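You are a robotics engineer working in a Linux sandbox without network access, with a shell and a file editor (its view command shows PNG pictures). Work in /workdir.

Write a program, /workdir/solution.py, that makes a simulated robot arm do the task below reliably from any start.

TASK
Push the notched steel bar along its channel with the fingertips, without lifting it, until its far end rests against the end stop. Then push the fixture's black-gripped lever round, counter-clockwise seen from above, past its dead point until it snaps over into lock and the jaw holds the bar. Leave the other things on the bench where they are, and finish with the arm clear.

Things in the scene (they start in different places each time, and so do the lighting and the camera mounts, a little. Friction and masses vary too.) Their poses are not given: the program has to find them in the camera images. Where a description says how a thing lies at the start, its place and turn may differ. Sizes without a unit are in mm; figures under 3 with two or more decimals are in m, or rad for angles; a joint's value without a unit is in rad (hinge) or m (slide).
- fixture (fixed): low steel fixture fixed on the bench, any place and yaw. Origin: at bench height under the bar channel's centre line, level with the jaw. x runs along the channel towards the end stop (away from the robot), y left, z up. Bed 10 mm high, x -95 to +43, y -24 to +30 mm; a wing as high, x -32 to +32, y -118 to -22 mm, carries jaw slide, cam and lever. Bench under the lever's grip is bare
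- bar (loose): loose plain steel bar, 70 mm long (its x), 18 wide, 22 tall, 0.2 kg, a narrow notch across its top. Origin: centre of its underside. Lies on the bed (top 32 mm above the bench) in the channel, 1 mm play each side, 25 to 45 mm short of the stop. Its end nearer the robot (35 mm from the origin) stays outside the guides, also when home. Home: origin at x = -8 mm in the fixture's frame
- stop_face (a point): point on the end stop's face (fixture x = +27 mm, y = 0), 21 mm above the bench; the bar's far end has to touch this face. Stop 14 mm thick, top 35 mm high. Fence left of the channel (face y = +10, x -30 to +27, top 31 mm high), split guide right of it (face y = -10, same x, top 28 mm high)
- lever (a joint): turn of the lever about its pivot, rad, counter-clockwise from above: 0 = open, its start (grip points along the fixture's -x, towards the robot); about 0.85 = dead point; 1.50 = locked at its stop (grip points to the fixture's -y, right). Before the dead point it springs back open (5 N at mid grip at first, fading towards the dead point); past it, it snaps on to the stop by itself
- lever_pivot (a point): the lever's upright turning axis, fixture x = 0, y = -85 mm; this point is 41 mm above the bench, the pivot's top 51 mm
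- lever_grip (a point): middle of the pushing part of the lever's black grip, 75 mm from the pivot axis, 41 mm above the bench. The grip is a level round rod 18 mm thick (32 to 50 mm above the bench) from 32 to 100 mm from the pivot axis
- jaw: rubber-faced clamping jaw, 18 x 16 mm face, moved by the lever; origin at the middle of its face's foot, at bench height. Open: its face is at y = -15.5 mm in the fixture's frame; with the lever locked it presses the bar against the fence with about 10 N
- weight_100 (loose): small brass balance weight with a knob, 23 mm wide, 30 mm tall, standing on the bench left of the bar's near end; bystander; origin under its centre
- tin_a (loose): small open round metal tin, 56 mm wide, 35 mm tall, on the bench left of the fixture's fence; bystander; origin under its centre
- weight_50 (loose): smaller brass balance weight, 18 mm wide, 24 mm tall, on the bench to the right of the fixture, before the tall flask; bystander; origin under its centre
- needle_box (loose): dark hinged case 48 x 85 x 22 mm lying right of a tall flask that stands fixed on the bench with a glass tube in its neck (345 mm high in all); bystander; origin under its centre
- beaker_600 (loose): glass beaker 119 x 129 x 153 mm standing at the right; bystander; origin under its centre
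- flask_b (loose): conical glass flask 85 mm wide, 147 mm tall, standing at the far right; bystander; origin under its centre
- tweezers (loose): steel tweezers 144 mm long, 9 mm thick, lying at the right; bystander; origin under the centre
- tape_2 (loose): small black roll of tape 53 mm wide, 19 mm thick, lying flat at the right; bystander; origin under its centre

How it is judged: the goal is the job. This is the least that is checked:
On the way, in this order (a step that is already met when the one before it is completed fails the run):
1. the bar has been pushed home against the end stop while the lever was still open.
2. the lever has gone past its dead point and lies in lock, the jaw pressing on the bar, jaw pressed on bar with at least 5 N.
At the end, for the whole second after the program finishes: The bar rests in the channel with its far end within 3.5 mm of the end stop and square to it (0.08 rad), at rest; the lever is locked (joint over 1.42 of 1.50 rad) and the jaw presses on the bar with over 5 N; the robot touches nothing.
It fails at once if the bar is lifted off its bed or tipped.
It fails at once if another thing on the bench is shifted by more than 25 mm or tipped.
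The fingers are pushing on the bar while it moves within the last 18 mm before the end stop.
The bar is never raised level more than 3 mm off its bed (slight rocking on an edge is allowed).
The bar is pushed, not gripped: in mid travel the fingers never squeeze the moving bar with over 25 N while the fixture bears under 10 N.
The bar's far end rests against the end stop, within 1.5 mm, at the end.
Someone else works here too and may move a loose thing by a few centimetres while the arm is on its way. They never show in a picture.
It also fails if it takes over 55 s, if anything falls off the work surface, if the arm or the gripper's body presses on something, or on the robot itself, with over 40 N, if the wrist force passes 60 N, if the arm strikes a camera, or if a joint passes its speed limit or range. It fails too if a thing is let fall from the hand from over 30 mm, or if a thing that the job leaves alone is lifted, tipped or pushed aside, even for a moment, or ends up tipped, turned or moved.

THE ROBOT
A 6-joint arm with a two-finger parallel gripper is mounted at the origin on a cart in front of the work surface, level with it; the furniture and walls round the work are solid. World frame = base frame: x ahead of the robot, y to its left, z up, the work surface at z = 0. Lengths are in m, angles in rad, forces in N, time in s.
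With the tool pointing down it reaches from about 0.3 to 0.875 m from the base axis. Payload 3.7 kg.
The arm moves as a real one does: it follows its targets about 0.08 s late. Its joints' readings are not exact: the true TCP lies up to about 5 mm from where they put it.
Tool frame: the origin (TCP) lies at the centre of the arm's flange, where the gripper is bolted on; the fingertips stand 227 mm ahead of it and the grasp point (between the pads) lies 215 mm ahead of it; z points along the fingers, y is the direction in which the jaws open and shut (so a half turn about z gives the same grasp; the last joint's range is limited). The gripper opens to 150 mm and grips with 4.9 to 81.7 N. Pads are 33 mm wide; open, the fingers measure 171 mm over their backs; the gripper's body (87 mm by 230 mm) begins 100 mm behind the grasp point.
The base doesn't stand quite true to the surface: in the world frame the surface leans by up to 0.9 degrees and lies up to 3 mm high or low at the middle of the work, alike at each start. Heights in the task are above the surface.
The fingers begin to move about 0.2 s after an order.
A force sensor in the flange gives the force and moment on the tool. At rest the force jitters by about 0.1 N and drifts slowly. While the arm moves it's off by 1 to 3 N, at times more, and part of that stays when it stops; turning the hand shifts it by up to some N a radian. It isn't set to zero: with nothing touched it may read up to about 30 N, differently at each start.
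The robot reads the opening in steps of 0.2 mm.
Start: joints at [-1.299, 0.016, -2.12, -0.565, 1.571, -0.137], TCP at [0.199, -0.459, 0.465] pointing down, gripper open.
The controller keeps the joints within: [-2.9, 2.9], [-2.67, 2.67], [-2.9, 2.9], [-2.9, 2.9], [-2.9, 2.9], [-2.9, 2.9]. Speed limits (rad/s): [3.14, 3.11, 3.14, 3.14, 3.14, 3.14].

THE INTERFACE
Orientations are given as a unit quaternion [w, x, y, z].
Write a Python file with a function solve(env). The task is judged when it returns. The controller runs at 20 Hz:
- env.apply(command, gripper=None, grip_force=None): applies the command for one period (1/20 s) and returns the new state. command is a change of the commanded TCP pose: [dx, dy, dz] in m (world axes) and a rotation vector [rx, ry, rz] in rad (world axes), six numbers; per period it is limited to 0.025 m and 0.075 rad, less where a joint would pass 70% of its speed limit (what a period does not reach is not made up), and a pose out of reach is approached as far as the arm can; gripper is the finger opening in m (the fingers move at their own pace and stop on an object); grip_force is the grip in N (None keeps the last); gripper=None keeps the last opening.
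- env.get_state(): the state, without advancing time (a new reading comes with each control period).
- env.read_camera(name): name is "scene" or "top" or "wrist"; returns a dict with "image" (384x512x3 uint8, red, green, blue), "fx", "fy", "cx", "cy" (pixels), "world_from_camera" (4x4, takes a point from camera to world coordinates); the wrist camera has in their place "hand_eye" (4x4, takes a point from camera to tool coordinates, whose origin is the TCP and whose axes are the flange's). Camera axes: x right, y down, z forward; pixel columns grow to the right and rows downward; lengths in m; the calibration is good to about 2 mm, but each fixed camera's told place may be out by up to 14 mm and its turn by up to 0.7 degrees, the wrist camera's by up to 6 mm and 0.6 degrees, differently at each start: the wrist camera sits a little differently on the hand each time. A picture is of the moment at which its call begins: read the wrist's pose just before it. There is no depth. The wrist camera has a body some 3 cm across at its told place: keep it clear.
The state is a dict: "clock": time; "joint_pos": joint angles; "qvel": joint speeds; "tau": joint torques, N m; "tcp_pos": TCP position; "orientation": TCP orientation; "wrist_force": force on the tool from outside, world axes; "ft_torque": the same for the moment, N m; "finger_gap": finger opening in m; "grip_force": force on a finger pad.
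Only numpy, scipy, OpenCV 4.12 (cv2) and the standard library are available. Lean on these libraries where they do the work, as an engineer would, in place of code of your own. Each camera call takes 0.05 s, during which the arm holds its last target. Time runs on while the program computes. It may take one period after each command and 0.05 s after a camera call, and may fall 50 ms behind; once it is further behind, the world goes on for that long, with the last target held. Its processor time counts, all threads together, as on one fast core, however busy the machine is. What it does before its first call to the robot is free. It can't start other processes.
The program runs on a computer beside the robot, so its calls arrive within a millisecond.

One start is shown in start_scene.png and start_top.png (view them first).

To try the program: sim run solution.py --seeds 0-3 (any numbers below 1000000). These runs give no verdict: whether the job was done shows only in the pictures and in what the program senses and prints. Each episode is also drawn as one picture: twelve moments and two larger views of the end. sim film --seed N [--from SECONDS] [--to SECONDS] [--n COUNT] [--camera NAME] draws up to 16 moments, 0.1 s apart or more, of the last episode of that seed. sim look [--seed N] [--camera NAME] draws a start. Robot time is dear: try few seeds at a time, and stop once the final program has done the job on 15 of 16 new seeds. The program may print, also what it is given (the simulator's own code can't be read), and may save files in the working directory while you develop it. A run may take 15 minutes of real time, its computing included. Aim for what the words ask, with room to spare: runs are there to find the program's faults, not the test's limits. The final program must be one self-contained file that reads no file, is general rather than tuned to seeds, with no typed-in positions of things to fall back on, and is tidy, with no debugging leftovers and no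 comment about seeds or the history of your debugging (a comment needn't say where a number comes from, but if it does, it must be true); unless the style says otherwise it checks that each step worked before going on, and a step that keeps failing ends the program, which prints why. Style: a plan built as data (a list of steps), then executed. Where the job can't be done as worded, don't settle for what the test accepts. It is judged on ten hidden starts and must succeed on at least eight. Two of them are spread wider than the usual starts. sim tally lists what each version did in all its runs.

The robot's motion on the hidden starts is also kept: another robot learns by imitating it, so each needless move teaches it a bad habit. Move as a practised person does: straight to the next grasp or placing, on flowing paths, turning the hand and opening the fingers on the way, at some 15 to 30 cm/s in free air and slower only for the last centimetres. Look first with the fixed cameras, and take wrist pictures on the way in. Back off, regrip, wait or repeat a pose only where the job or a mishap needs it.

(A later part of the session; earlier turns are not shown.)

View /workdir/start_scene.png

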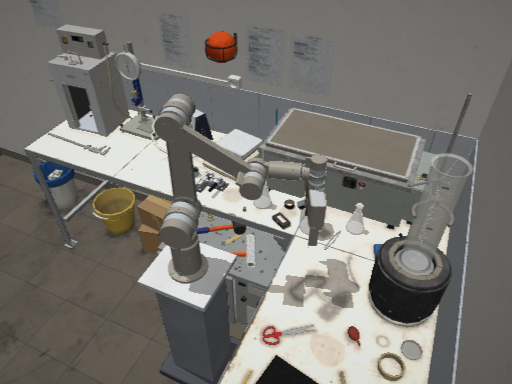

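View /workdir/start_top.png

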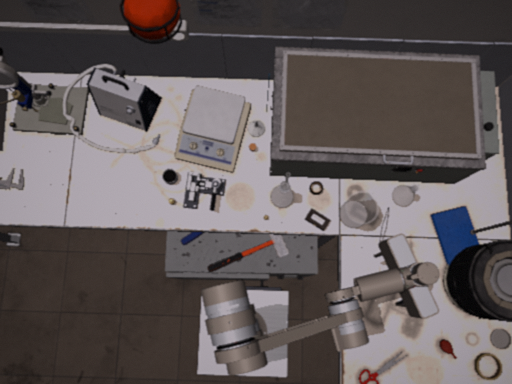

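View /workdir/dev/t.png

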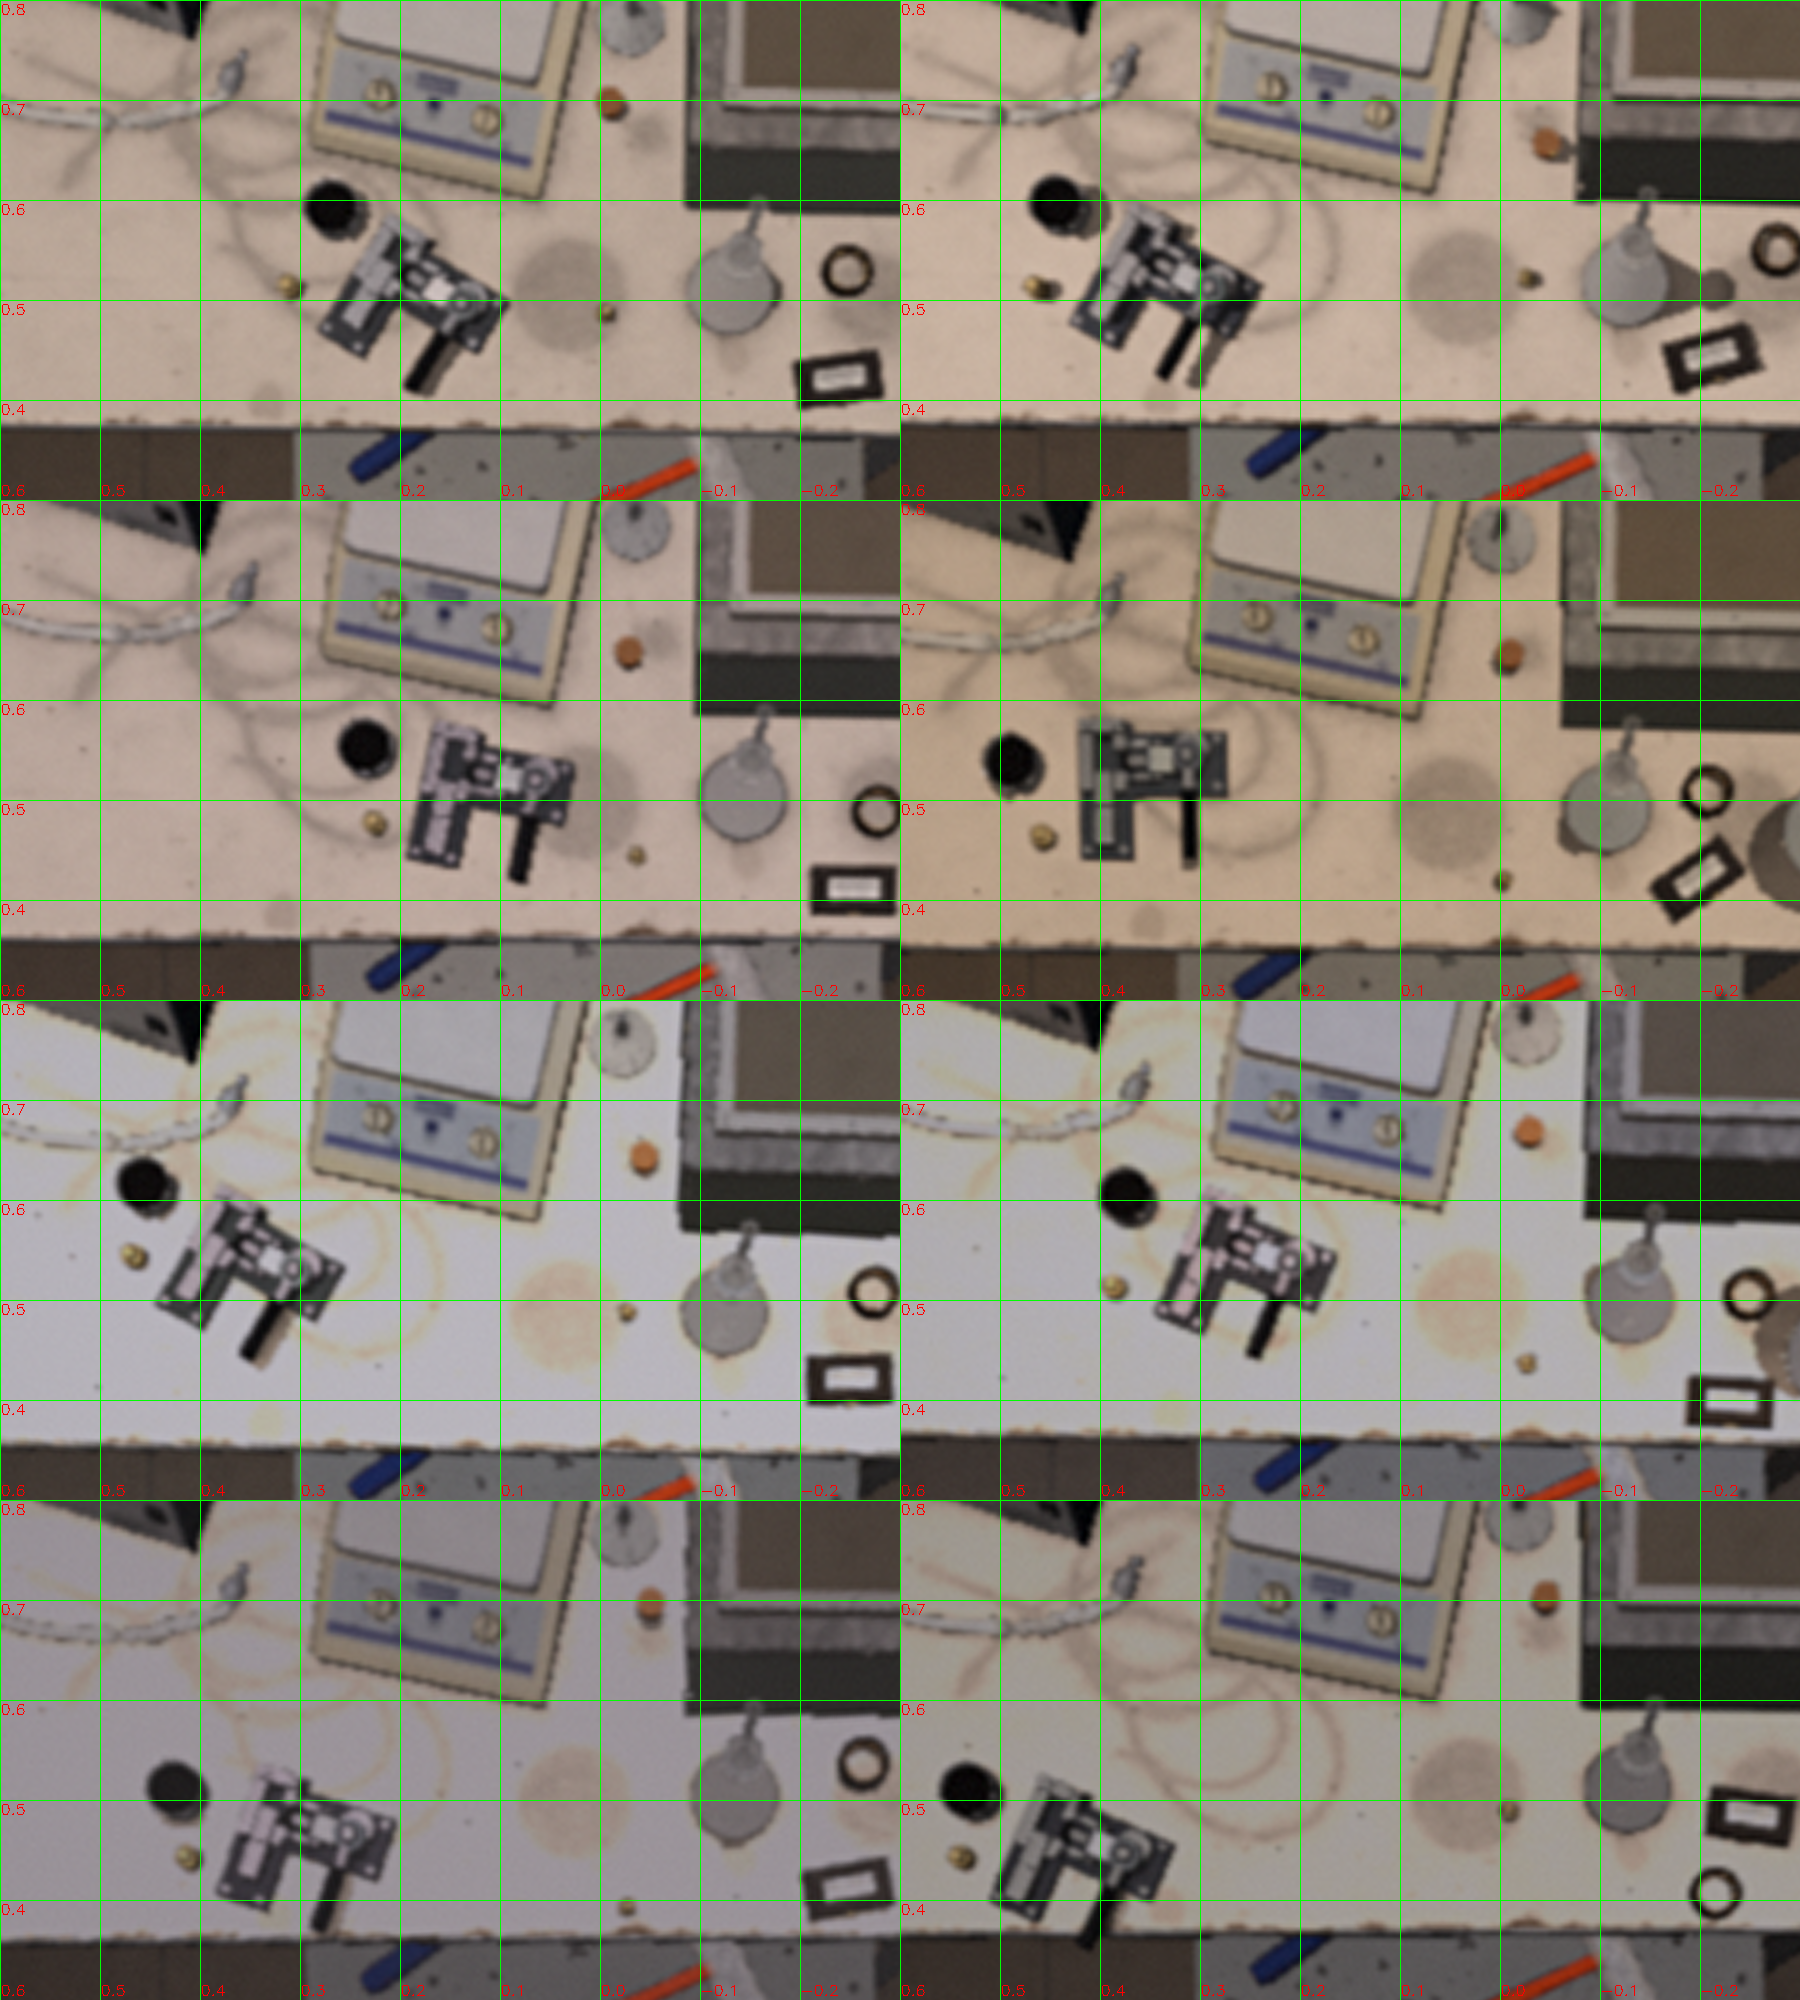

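```bash
cd /workdir; cat > dev/ex1.py <<'E'
import numpy as np, pickle, time, os
from scipy.spatial.transform import Rotation as R
def rot(s): 
    q=s['orientation']; return R.from_quat([q[1],q[2],q[3],q[0]])
def down(yaw): return R.from_euler('z',yaw)*R.from_euler('x',np.pi)
def solve(env):
    s=env.get_state(); p=s['tcp_pos'].copy(); r=rot(s); log=[]
    def snap():
        s=env.get_state(); c=env.read_camera('wrist'); log.append((s,c)); print(len(log)-1,s['tcp_pos'],s['finger_gap'],s['joint_pos'].round(2),s['wrist_force'])
    def go(t,yaw,g=None,v=0.25):
        nonlocal p,r
        t=np.array(t); dr=(down(yaw)*r.inv()).as_rotvec(); n=int(max(np.linalg.norm(t-p)/v,np.linalg.norm(dr)/0.8)*20*1.5)+4
        u=np.linspace(0,1,n+1); u=u*u*(3-2*u); d=t-p
        for du in np.diff(u): env.apply(np.r_[d*du,dr*du],gripper=g)
        p=t; r=down(yaw)
        for i in range(10): env.apply(np.zeros(6))
    snap()
    go([0.35,-0.1,0.47],-0.5)
    go([0.47,0.15,0.42],-0.17); snap()
    go([0.47,0.12,0.32],-0.17); snap()
    go([0.43,0.17,0.40],-0.17,0.0); 
    for i in range(20): env.apply(np.zeros(6))
    snap()
    go([0.43,0.17,0.33],-0.17,0.0); snap()
    go([0.43,0.17,0.29],-0.17,0.0); snap()
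    sc=env.read_camera('scene')
    pickle.dump(log,open('/workdir/dev/ex1.pkl','wb'))
E
sim run dev/ex1.py --seeds 2; python3 -c "
import pickle,cv2,numpy as np
L=pickle.load(open('dev/ex1.pkl','rb'))
ims=[cv2.resize(c['image'][...,::-1],None,fx=2,fy=2,interpolation=cv2.INTER_CUBIC) for s,c in L]
cv2.imwrite('dev/t.png',np.vstack([np.hstack(ims[i:i+2]) for i in (0,2,4)]))
cv2.imwrite('dev/s.png',cv2.resize(L[2][1]['image'][20:300,100:420,::-1],None,fx=5,fy=5,interpolation=cv2.INTER_CUBIC))
"; ls pics
```

View /workdir/dev/t.png

View /workdir/dev/s.png

```text
seed 2: ran (12.6 s)
  peaks (forces smoothed over 0.04 s; joint_speed as a share of its limit): {'wrist_N': 1.32, 'joint_speed': 0.24}
  printed:
    0 [ 0.1987219  -0.45860185  0.46474953] 0.149919 [-1.3   0.02 -2.12 -0.56  1.57 -0.14] [-0.19280411 -1.30967293 -6.07161903]
    1 [0.47000406 0.14978761 0.42049384] 0.149919 [ 0.17  0.08 -2.22 -0.73  1.57  0.34] [-0.20286793 -0.86019709 -6.07194009]
    2 [0.47005154 0.11988498 0.32095653] 0.149919 [ 0.11  0.33 -2.39 -1.15  1.57  0.28] [-0.51937668 -0.83209291 -6.33530563]
    3 [0.43005946 0.16987069 0.40055776] 0.000531 [ 0.23  0.05 -2.34 -0.82  1.57  0.4 ] [ 0.30776781 -0.8019235  -6.31471873]
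    4 [0.43009119 0.16987924 0.33099937] 0.000531 [ 0.23  0.26 -2.45 -1.14  1.57  0.4 ] [-0.20274849 -0.9570507  -6.86860655]
    5 [0.43002746 0.16974229 0.29123264] 0.000531 [ 0.23  0.4  -2.49 -1.32  1.57  0.4 ] [-0.01964542 -1.12758893 -6.09461592]
seed 2 drawn, picture: /workdir/pics/film_9_2.png
1 run
film_9_2.png
```

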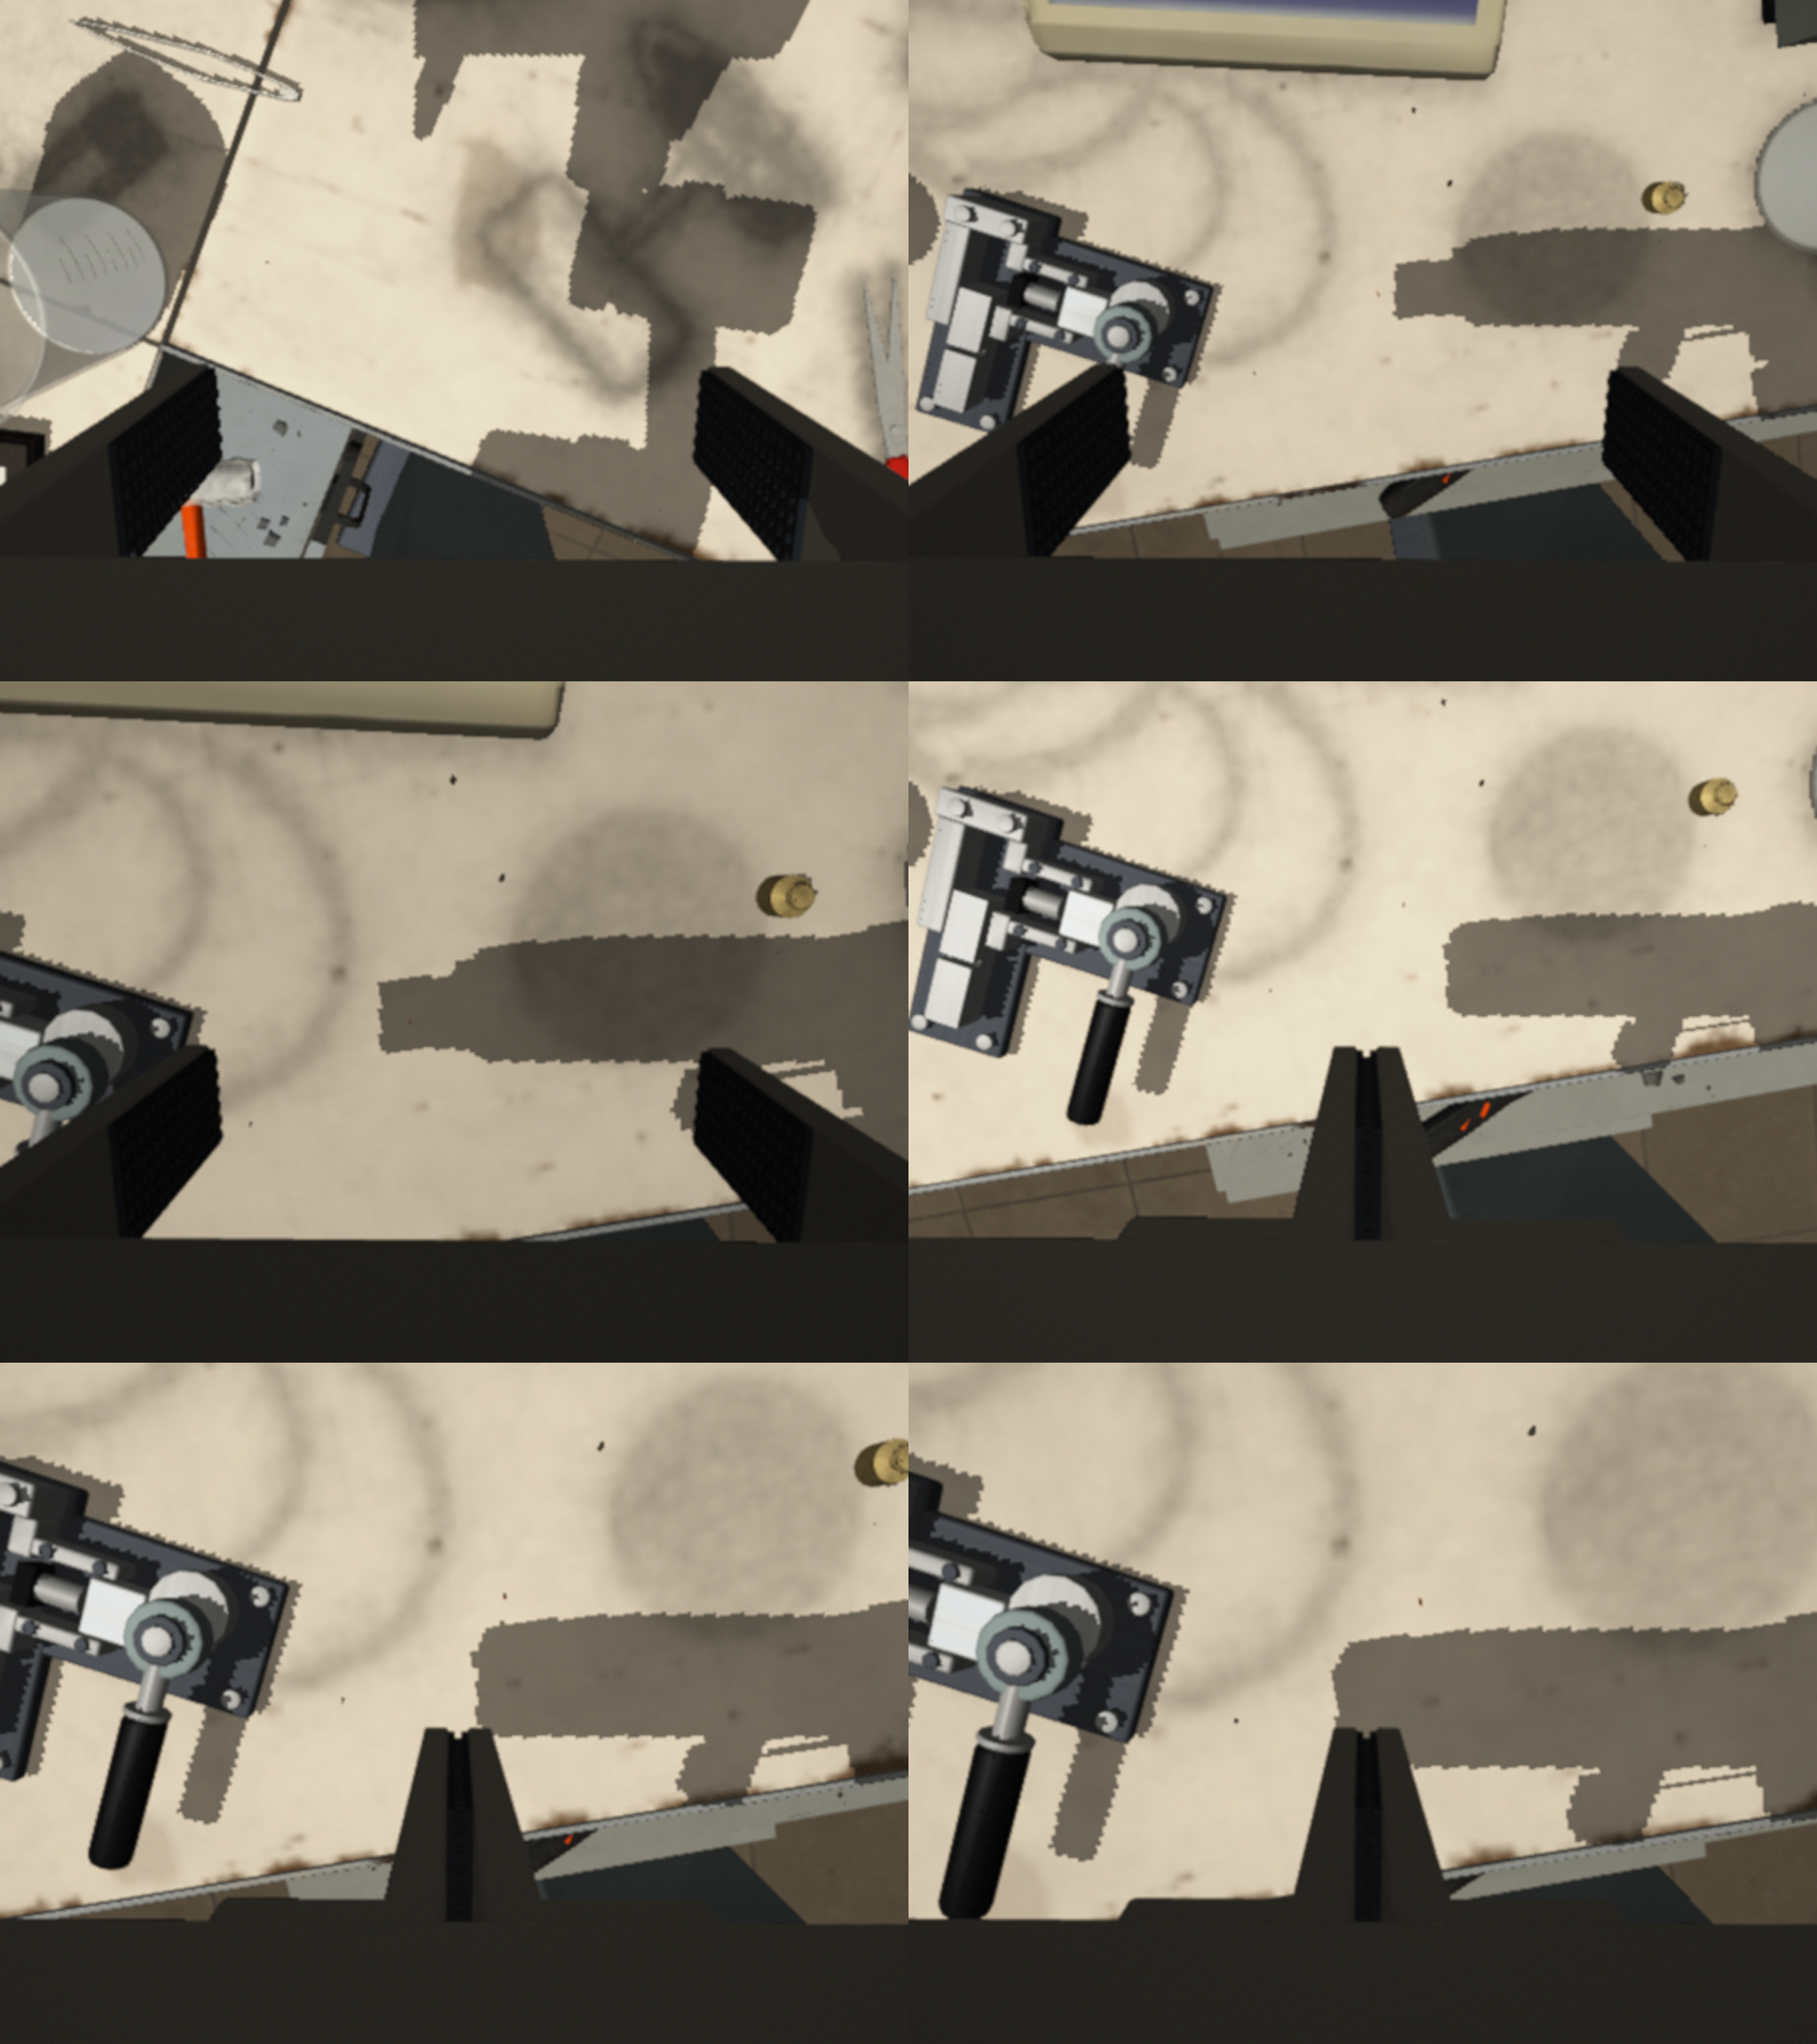

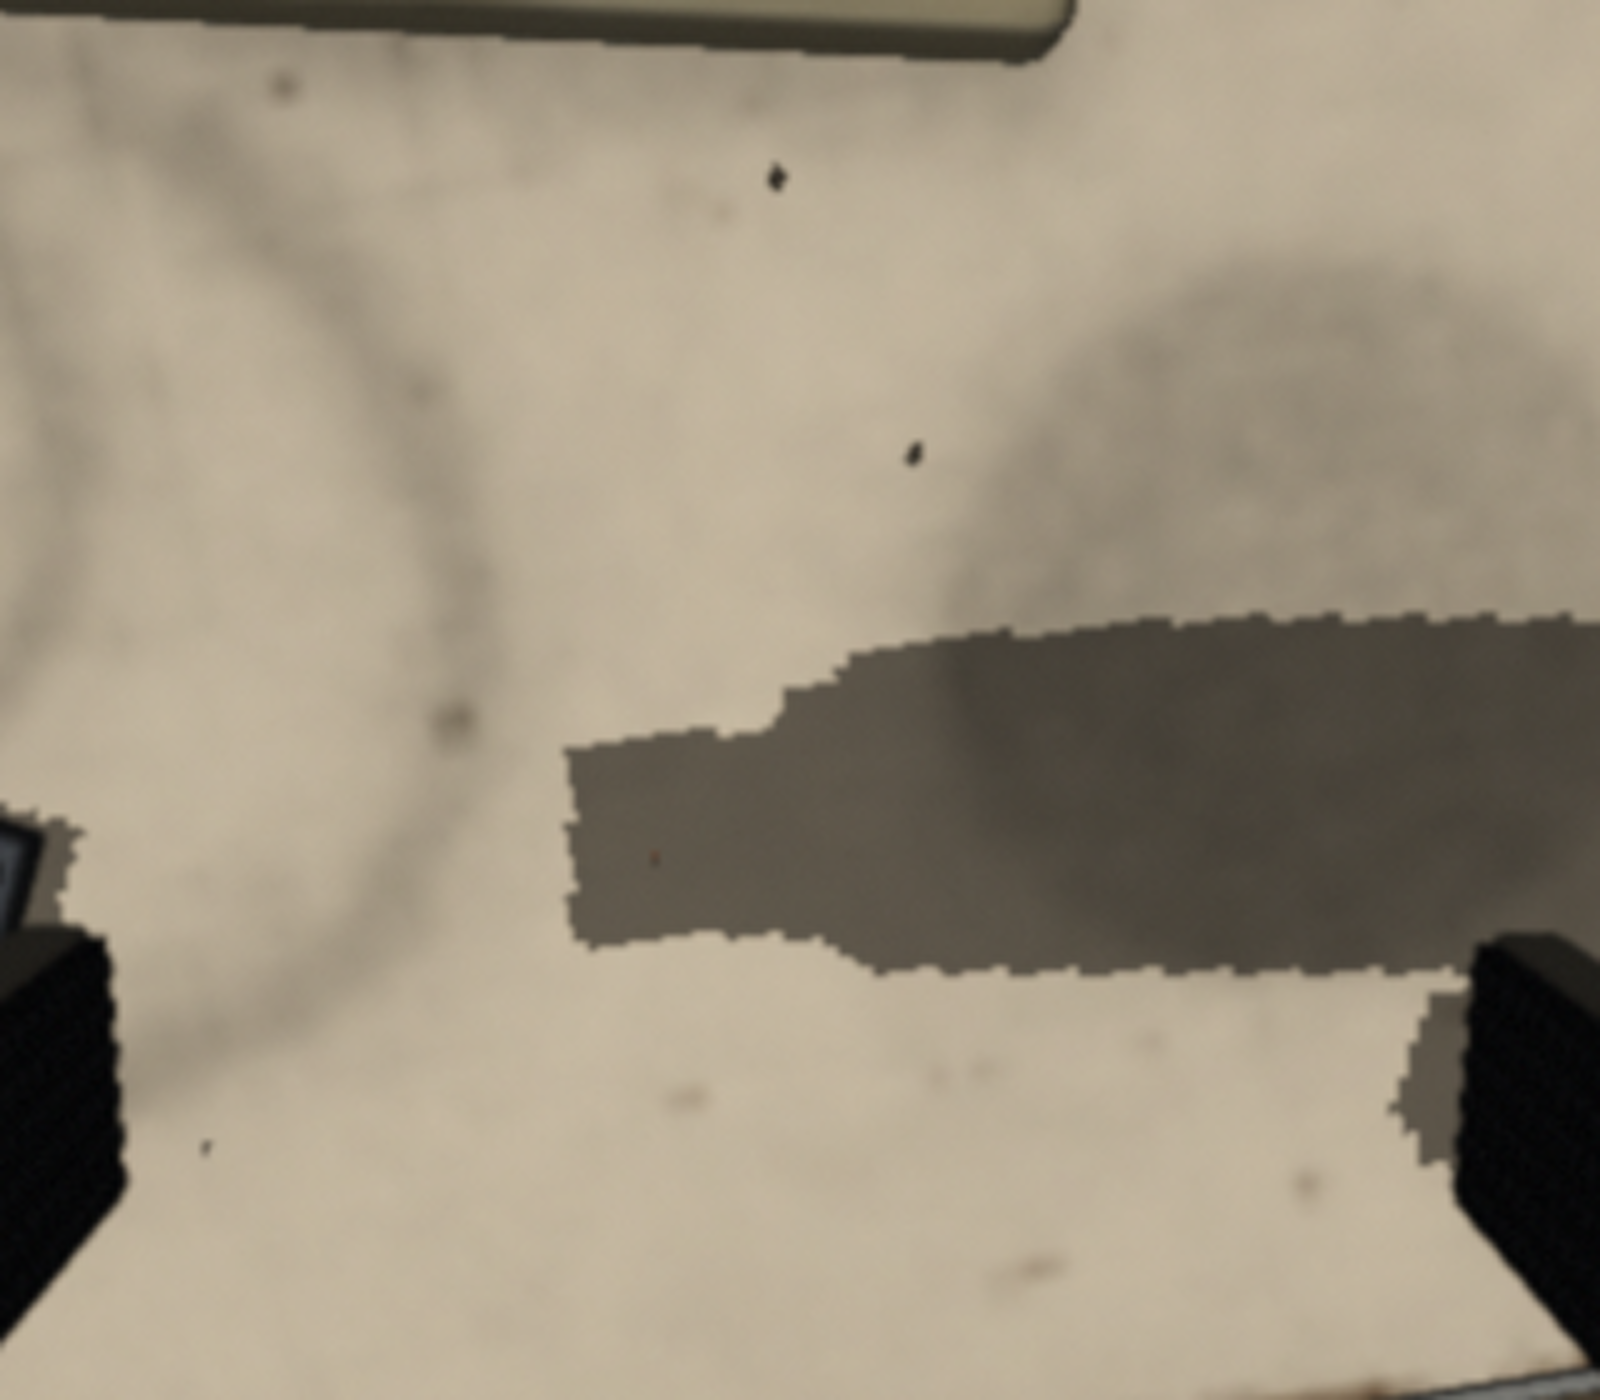

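```bash
cd /workdir; cat > dev/m1.py <<'E'
import pickle,cv2,numpy as np
from scipy.spatial.transform import Rotation as R
from scipy.optimize import least_squares
L=pickle.load(open('dev/ex1.pkl','rb'))
s,c=L[3]
q=s['orientation']; T=np.eye(4); T[:3,:3]=R.from_quat([q[1],q[2],q[3],q[0]]).as_matrix(); T[:3,3]=s['tcp_pos']; W=T@c['hand_eye']; C=np.linalg.inv(W)
k=2048/1817/2
uv=(np.array([[1005,1056],[1229,896],[1193,1003],[1125,940]])-[908.5,681.3])*k-0.5
P=np.array([[-95,-24,10],[32,-118,10],[-32,-118,10],[0,-85,51]])/1000
def proj(p,P):
    X=P@R.from_euler('z',p[3]).as_matrix().T+p[:3]; X=X@C[:3,:3].T+C[:3,3]
    return X[...,:2]/X[...,2:]*c['fx']+[c['cx'],c['cy']]
r=least_squares(lambda p:np.r_[(proj(p,P)-uv).ravel(),p[2]*300],[0.53,0.35,0,-0.4]); print(r.x,r.fun)
out=[]
for z in (0.010,0.031):
    xs=np.arange(0.06,-0.115,-0.0002); ys=np.arange(0.045,-0.135,-0.0002)
    X,Y=np.meshgrid(xs,ys,indexing='ij'); m=proj(r.x,np.stack([X,Y,0*X+z],-1).reshape(-1,3)).reshape(*X.shape,2).astype('f4')
    im=cv2.remap(c['image'],m[...,0],m[...,1],cv2.INTER_CUBIC)[...,::-1].copy()
    for x in range(-110,60,10):
        v=int((60-x)*5); cv2.line(im,(0,v),(12,v),(0,0,255)); cv2.putText(im,str(x),(12,v+4),0,0.4,(0,0,255))
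        for y in range(-130,45,10): cv2.circle(im,(int((45-y)*5),v),1,(0,0,255),-1)
    for y in range(-130,45,10):
        u=int((45-y)*5); cv2.putText(im,str(y),(u-10,12),0,0.4,(0,0,255))
    out.append(im)
cv2.imwrite('dev/t.png',np.hstack(out))
E
python3 dev/m1.py
```

View /workdir/dev/t.png

```text
[ 0.51996875  0.34983596 -0.00253156 -0.49699347] [-0.89326792  0.0283975  -1.16304604 -0.8291436   0.73702838  1.13282837
  1.17364636 -0.22279236 -0.75946765]
```

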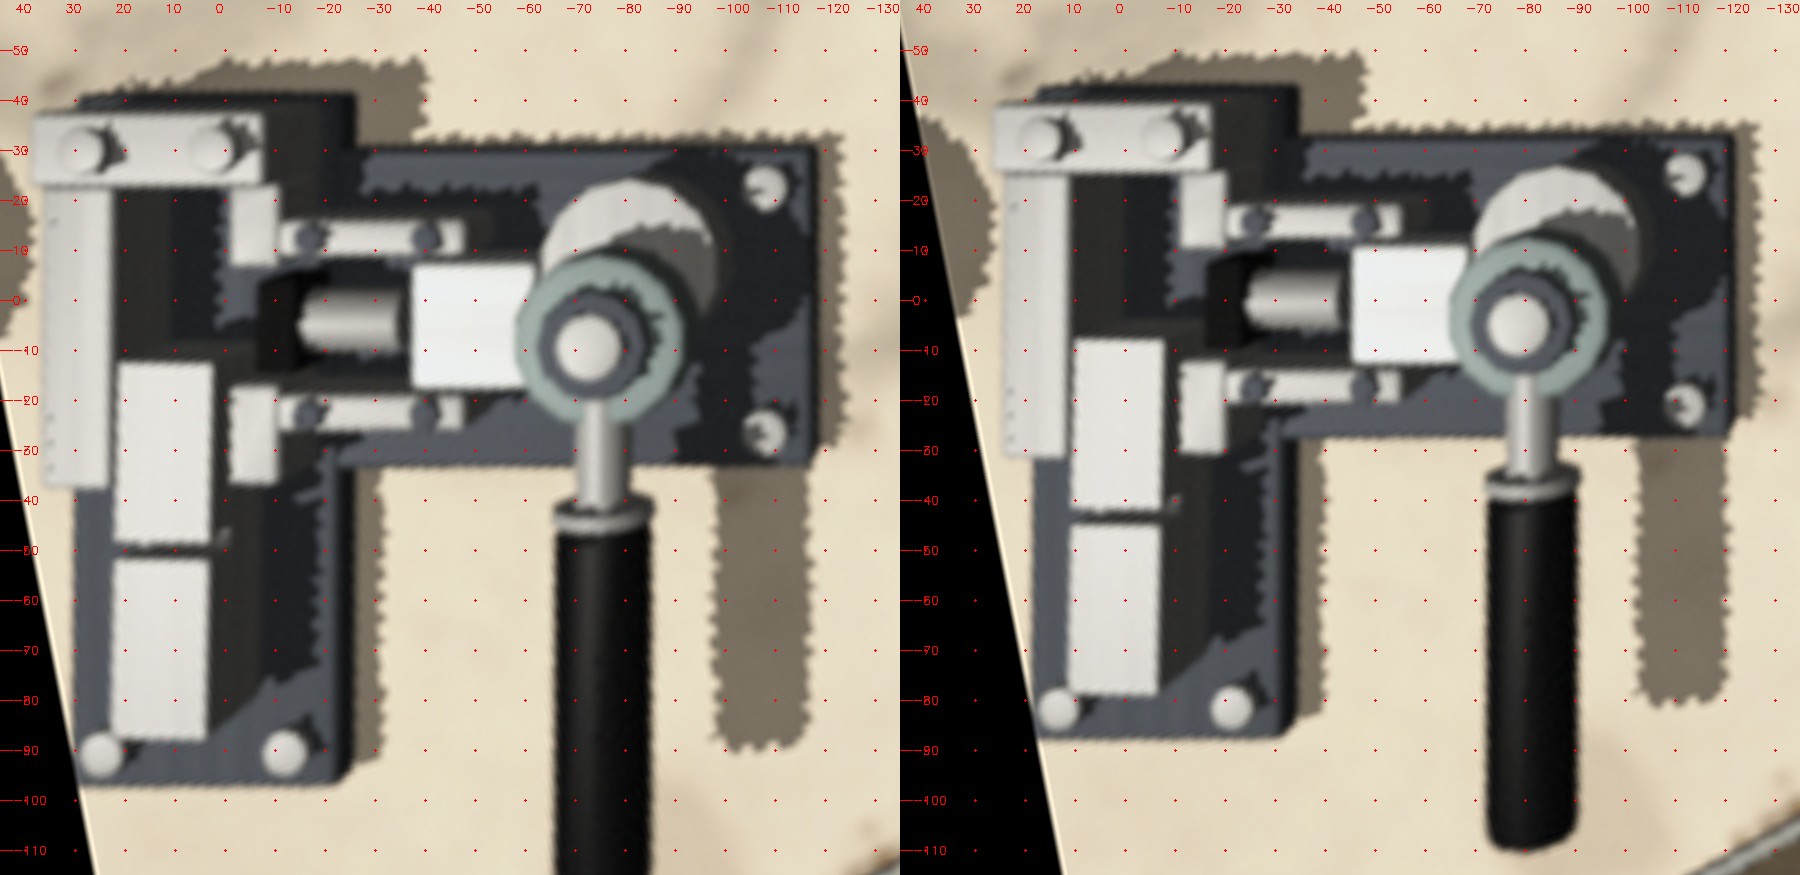

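```bash
cd /workdir; cat > dev/v3.py <<'E'
import pickle,cv2,numpy as np
rows=[]
for k in range(8):
    c=pickle.load(open(f'dev/d0_{k}.pkl','rb'))['wrist']
    C=np.linalg.inv(c['hand_eye'])
    im=(255*(c['image'][...,::-1]/255.)**0.55).astype('u1')
    f=4
    im=cv2.resize(im,None,fx=f,fy=f,interpolation=cv2.INTER_CUBIC)
    for sy in(-1,1):
        for P in [(16.5,75,227),(-16.5,75,227),(16.5,85.5,227),(16.5,75,190),(16.5,85.5,190)]:
            X=C[:3,:3]@(np.array(P)*[1,sy,1]/1000)+C[:3,3]; uv=(X[:2]/X[2]*c['fx']+[c['cx'],c['cy']]+0.5)*f-0.5
            cv2.circle(im,tuple(int(round(a)) for a in uv),2,(0,0,255),-1)
    rows.append(np.hstack([im[185*f:325*f,30*f:140*f],im[185*f:325*f,370*f:480*f]]))
cv2.imwrite('dev/t.png',np.vstack([np.hstack(rows[i:i+2]) for i in range(0,8,2)]))
E
python3 dev/v3.py
```

View /workdir/dev/t.png

View /workdir/pics/film_9_2.png

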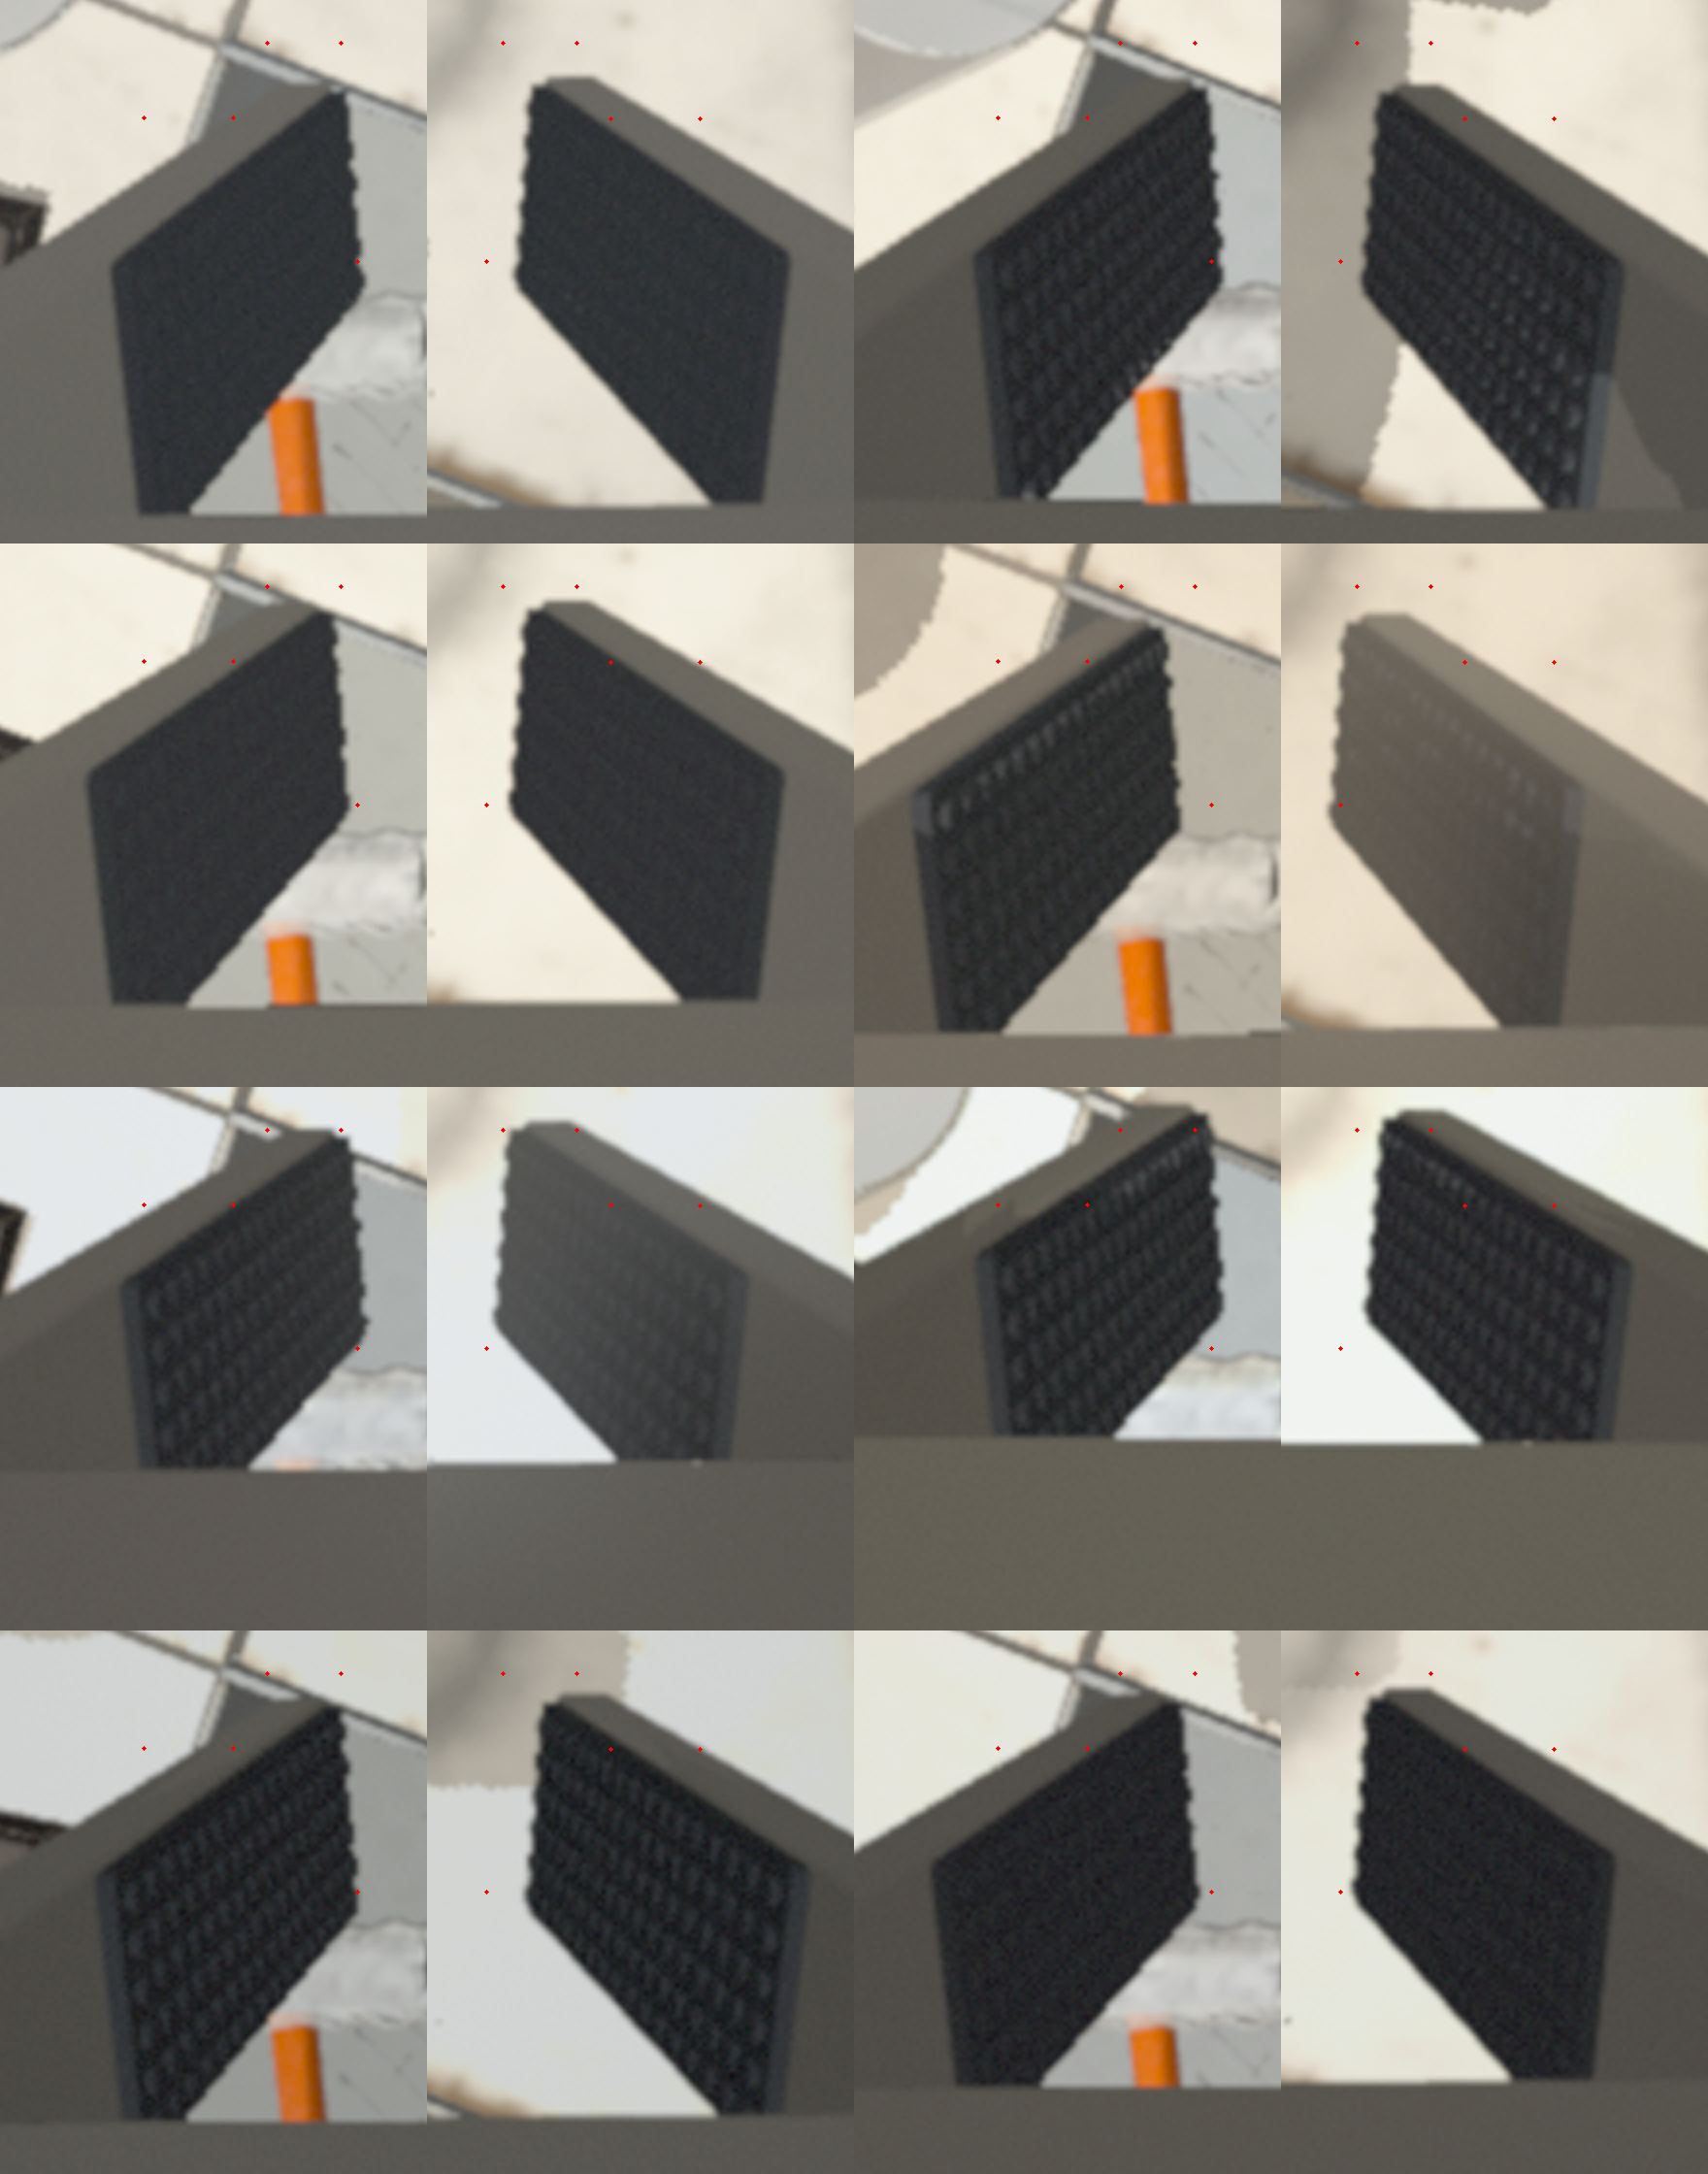

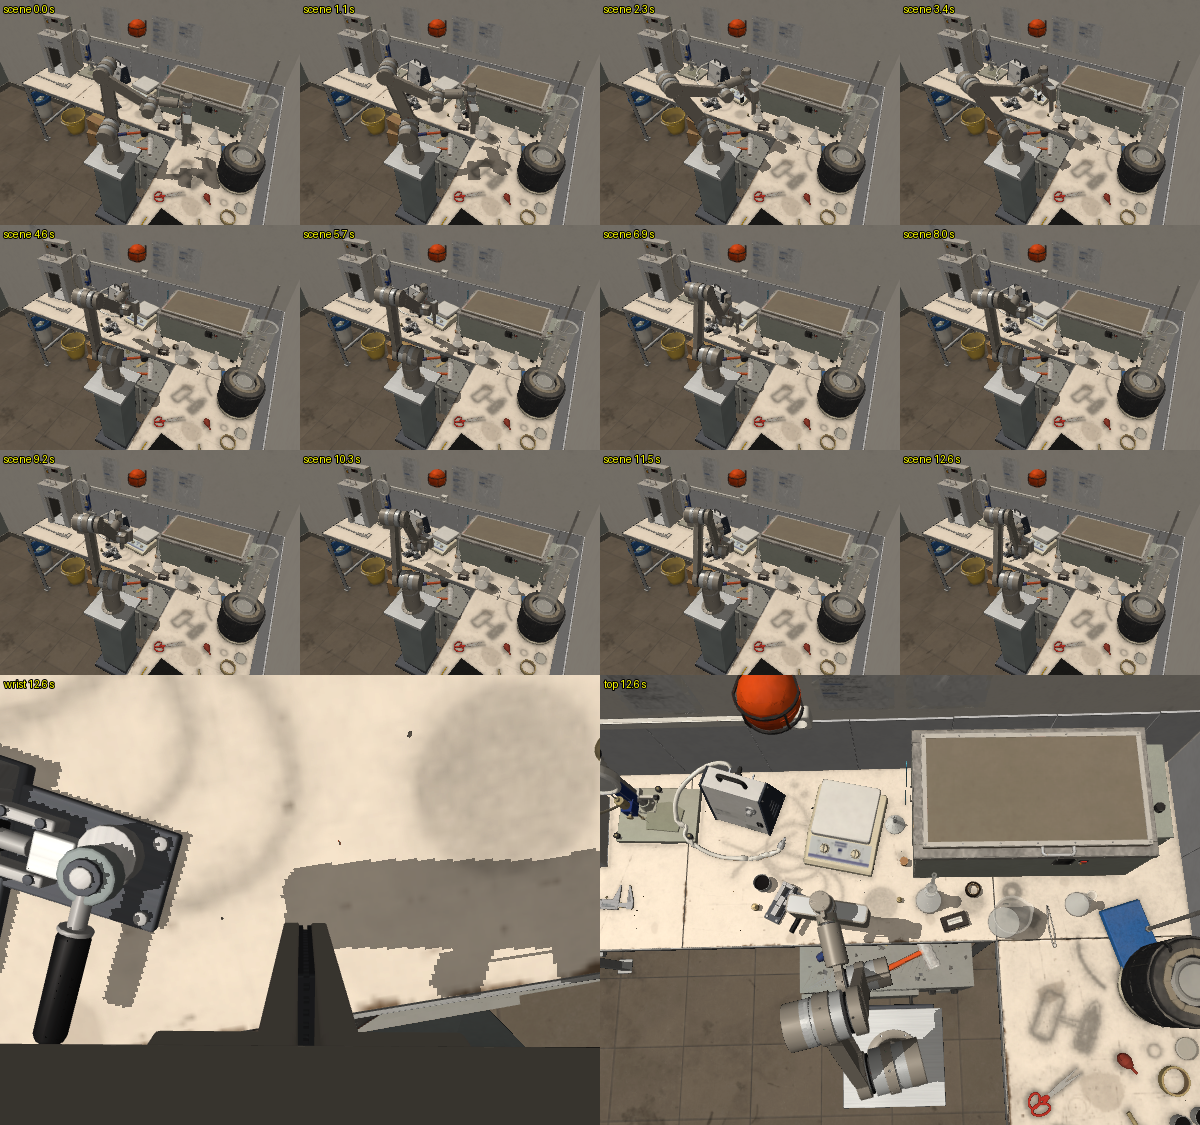

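```bash
cd /workdir; cat > dev/per.py <<'E'
import cv2, numpy as np
from scipy.spatial.transform import Rotation
from scipy.optimize import least_squares
MM=1e-3
def pose(xyz, rotvec=(0,0,0)):
    T=np.eye(4); T[:3,:3]=Rotation.from_rotvec(rotvec).as_matrix(); T[:3,3]=xyz; return T
def carry(T,p): return np.asarray(p)@T[:3,:3].T+T[:3,3]
def tcp_pose(s):
    T=np.eye(4); T[:3,:3]=Rotation.from_quat(s['orientation'],scalar_first=True).as_matrix(); T[:3,3]=s['tcp_pos']; return T
class View:
    def __init__(s,shot,W):
        s.grey=np.log(cv2.cvtColor(shot['image'],cv2.COLOR_RGB2GRAY).astype('f4')+25)
        s.f=np.array([shot['fx'],shot['fy']]); s.c=np.array([shot['cx'],shot['cy']]); s.W=W; s.C=np.linalg.inv(W)
    def pixels(s,P):
        X=carry(s.C,P); return X[...,:2]/X[...,2:]*s.f+s.c
    def at(s,uv):
        uv=uv.astype('f4'); return cv2.remap(s.grey,uv[...,0],uv[...,1],cv2.INTER_LINEAR,borderMode=cv2.BORDER_REPLICATE)
PATCHES=[(-95,43,-24,30,0.3),(-32,32,-118,-22,0.3),(27,41,-16,24,.9),(-30,27,10,22,.9),(-78,-8,-9,9,.9),(-30,-11,-19,-10,.8),(11,27,-19,-10,.8),(-12,12,-68,-45,1),(-12,18,-98,-72,.7),(-100,-32,-94,-76,0)]
def template(yaw,cell,half=0.12):
    n=int(half/cell); k=4
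    im=np.full(((2*n+1)*k,)*2,1,'f4'); mask=np.zeros_like(im)
    c=np.array([-25,-45])
    Rm=Rotation.from_rotvec([0,0,yaw]).as_matrix()[:2,:2]
    for x0,x1,y0,y1,g in PATCHES:
        q=((np.array([[x0,y0],[x1,y0],[x1,y1],[x0,y1]])-c)*MM@Rm.T/cell+n+.5)*k-.5
        cv2.fillConvexPoly(im,np.round(q).astype('i4'),g)
    return cv2.resize(im,(2*n+1,)*2,interpolation=cv2.INTER_AREA),Rm@c*MM
def search(view,lo,hi,yaws,cell):
    xs=np.arange(lo[0],hi[0],cell); ys=np.arange(lo[1],hi[1],cell)
    X,Y=np.meshgrid(xs,ys); plan=view.at(view.pixels(np.dstack([X,Y,0*X+.02])))
    res=[]
    for yaw in yaws:
        t,c=template(yaw,cell,0.105)
        _,v,_,(i,j)=cv2.minMaxLoc(cv2.matchTemplate(plan,t,cv2.TM_CCOEFF_NORMED))
        n=len(t)//2
        res.append((v,xs[i+n]-c[0],ys[j+n]-c[1],yaw))
    return sorted(res)[::-1]
if __name__=='__main__':
    import pickle,time
    cv2.setNumThreads(1)
    for k in range(8):
        d=pickle.load(open(f'dev/d0_{k}.pkl','rb'))
        t=time.time(); v=View(d['top'],d['top']['world_from_camera'])
        r=search(v,(0.15,-0.8),(0.95,0.8),np.radians(np.arange(-180,180,6)),0.005)
        b=r[0]; o=[a for a in r if abs(a[3]-b[3])>0.5 or np.hypot(a[1]-b[1],a[2]-b[2])>0.05][0]
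        print(k,np.round(b,3),np.round(o,3),time.time()-t)
E
python3 dev/per.py
```

```text
0 [ 0.617  0.532  0.202 -0.628] [ 0.525  0.521 -0.404 -0.942] 0.09971332550048828
1 [ 0.626  0.544  0.356 -0.524] [0.536 0.451 0.069 1.361] 0.09183073043823242
2 [ 0.837  0.529  0.144 -0.209] [0.518 0.823 0.45  0.733] 0.0985410213470459
3 [0.836 0.535 0.39  0.   ] [0.524 0.813 0.485 0.733] 0.09282183647155762
4 [ 0.655  0.564  0.371 -0.524] [0.513 0.813 0.46  0.733] 0.09282231330871582
5 [ 0.73   0.561  0.281 -0.419] [0.515 0.823 0.455 0.733] 0.09781193733215332
6 [ 0.61   0.488  0.325 -0.314] [ 0.547  0.46  -0.461 -2.827] 0.09238862991333008
7 [ 0.547  0.424 -0.4    1.99 ] [ 0.539  0.465 -0.451 -2.827] 0.0901327133178711
```

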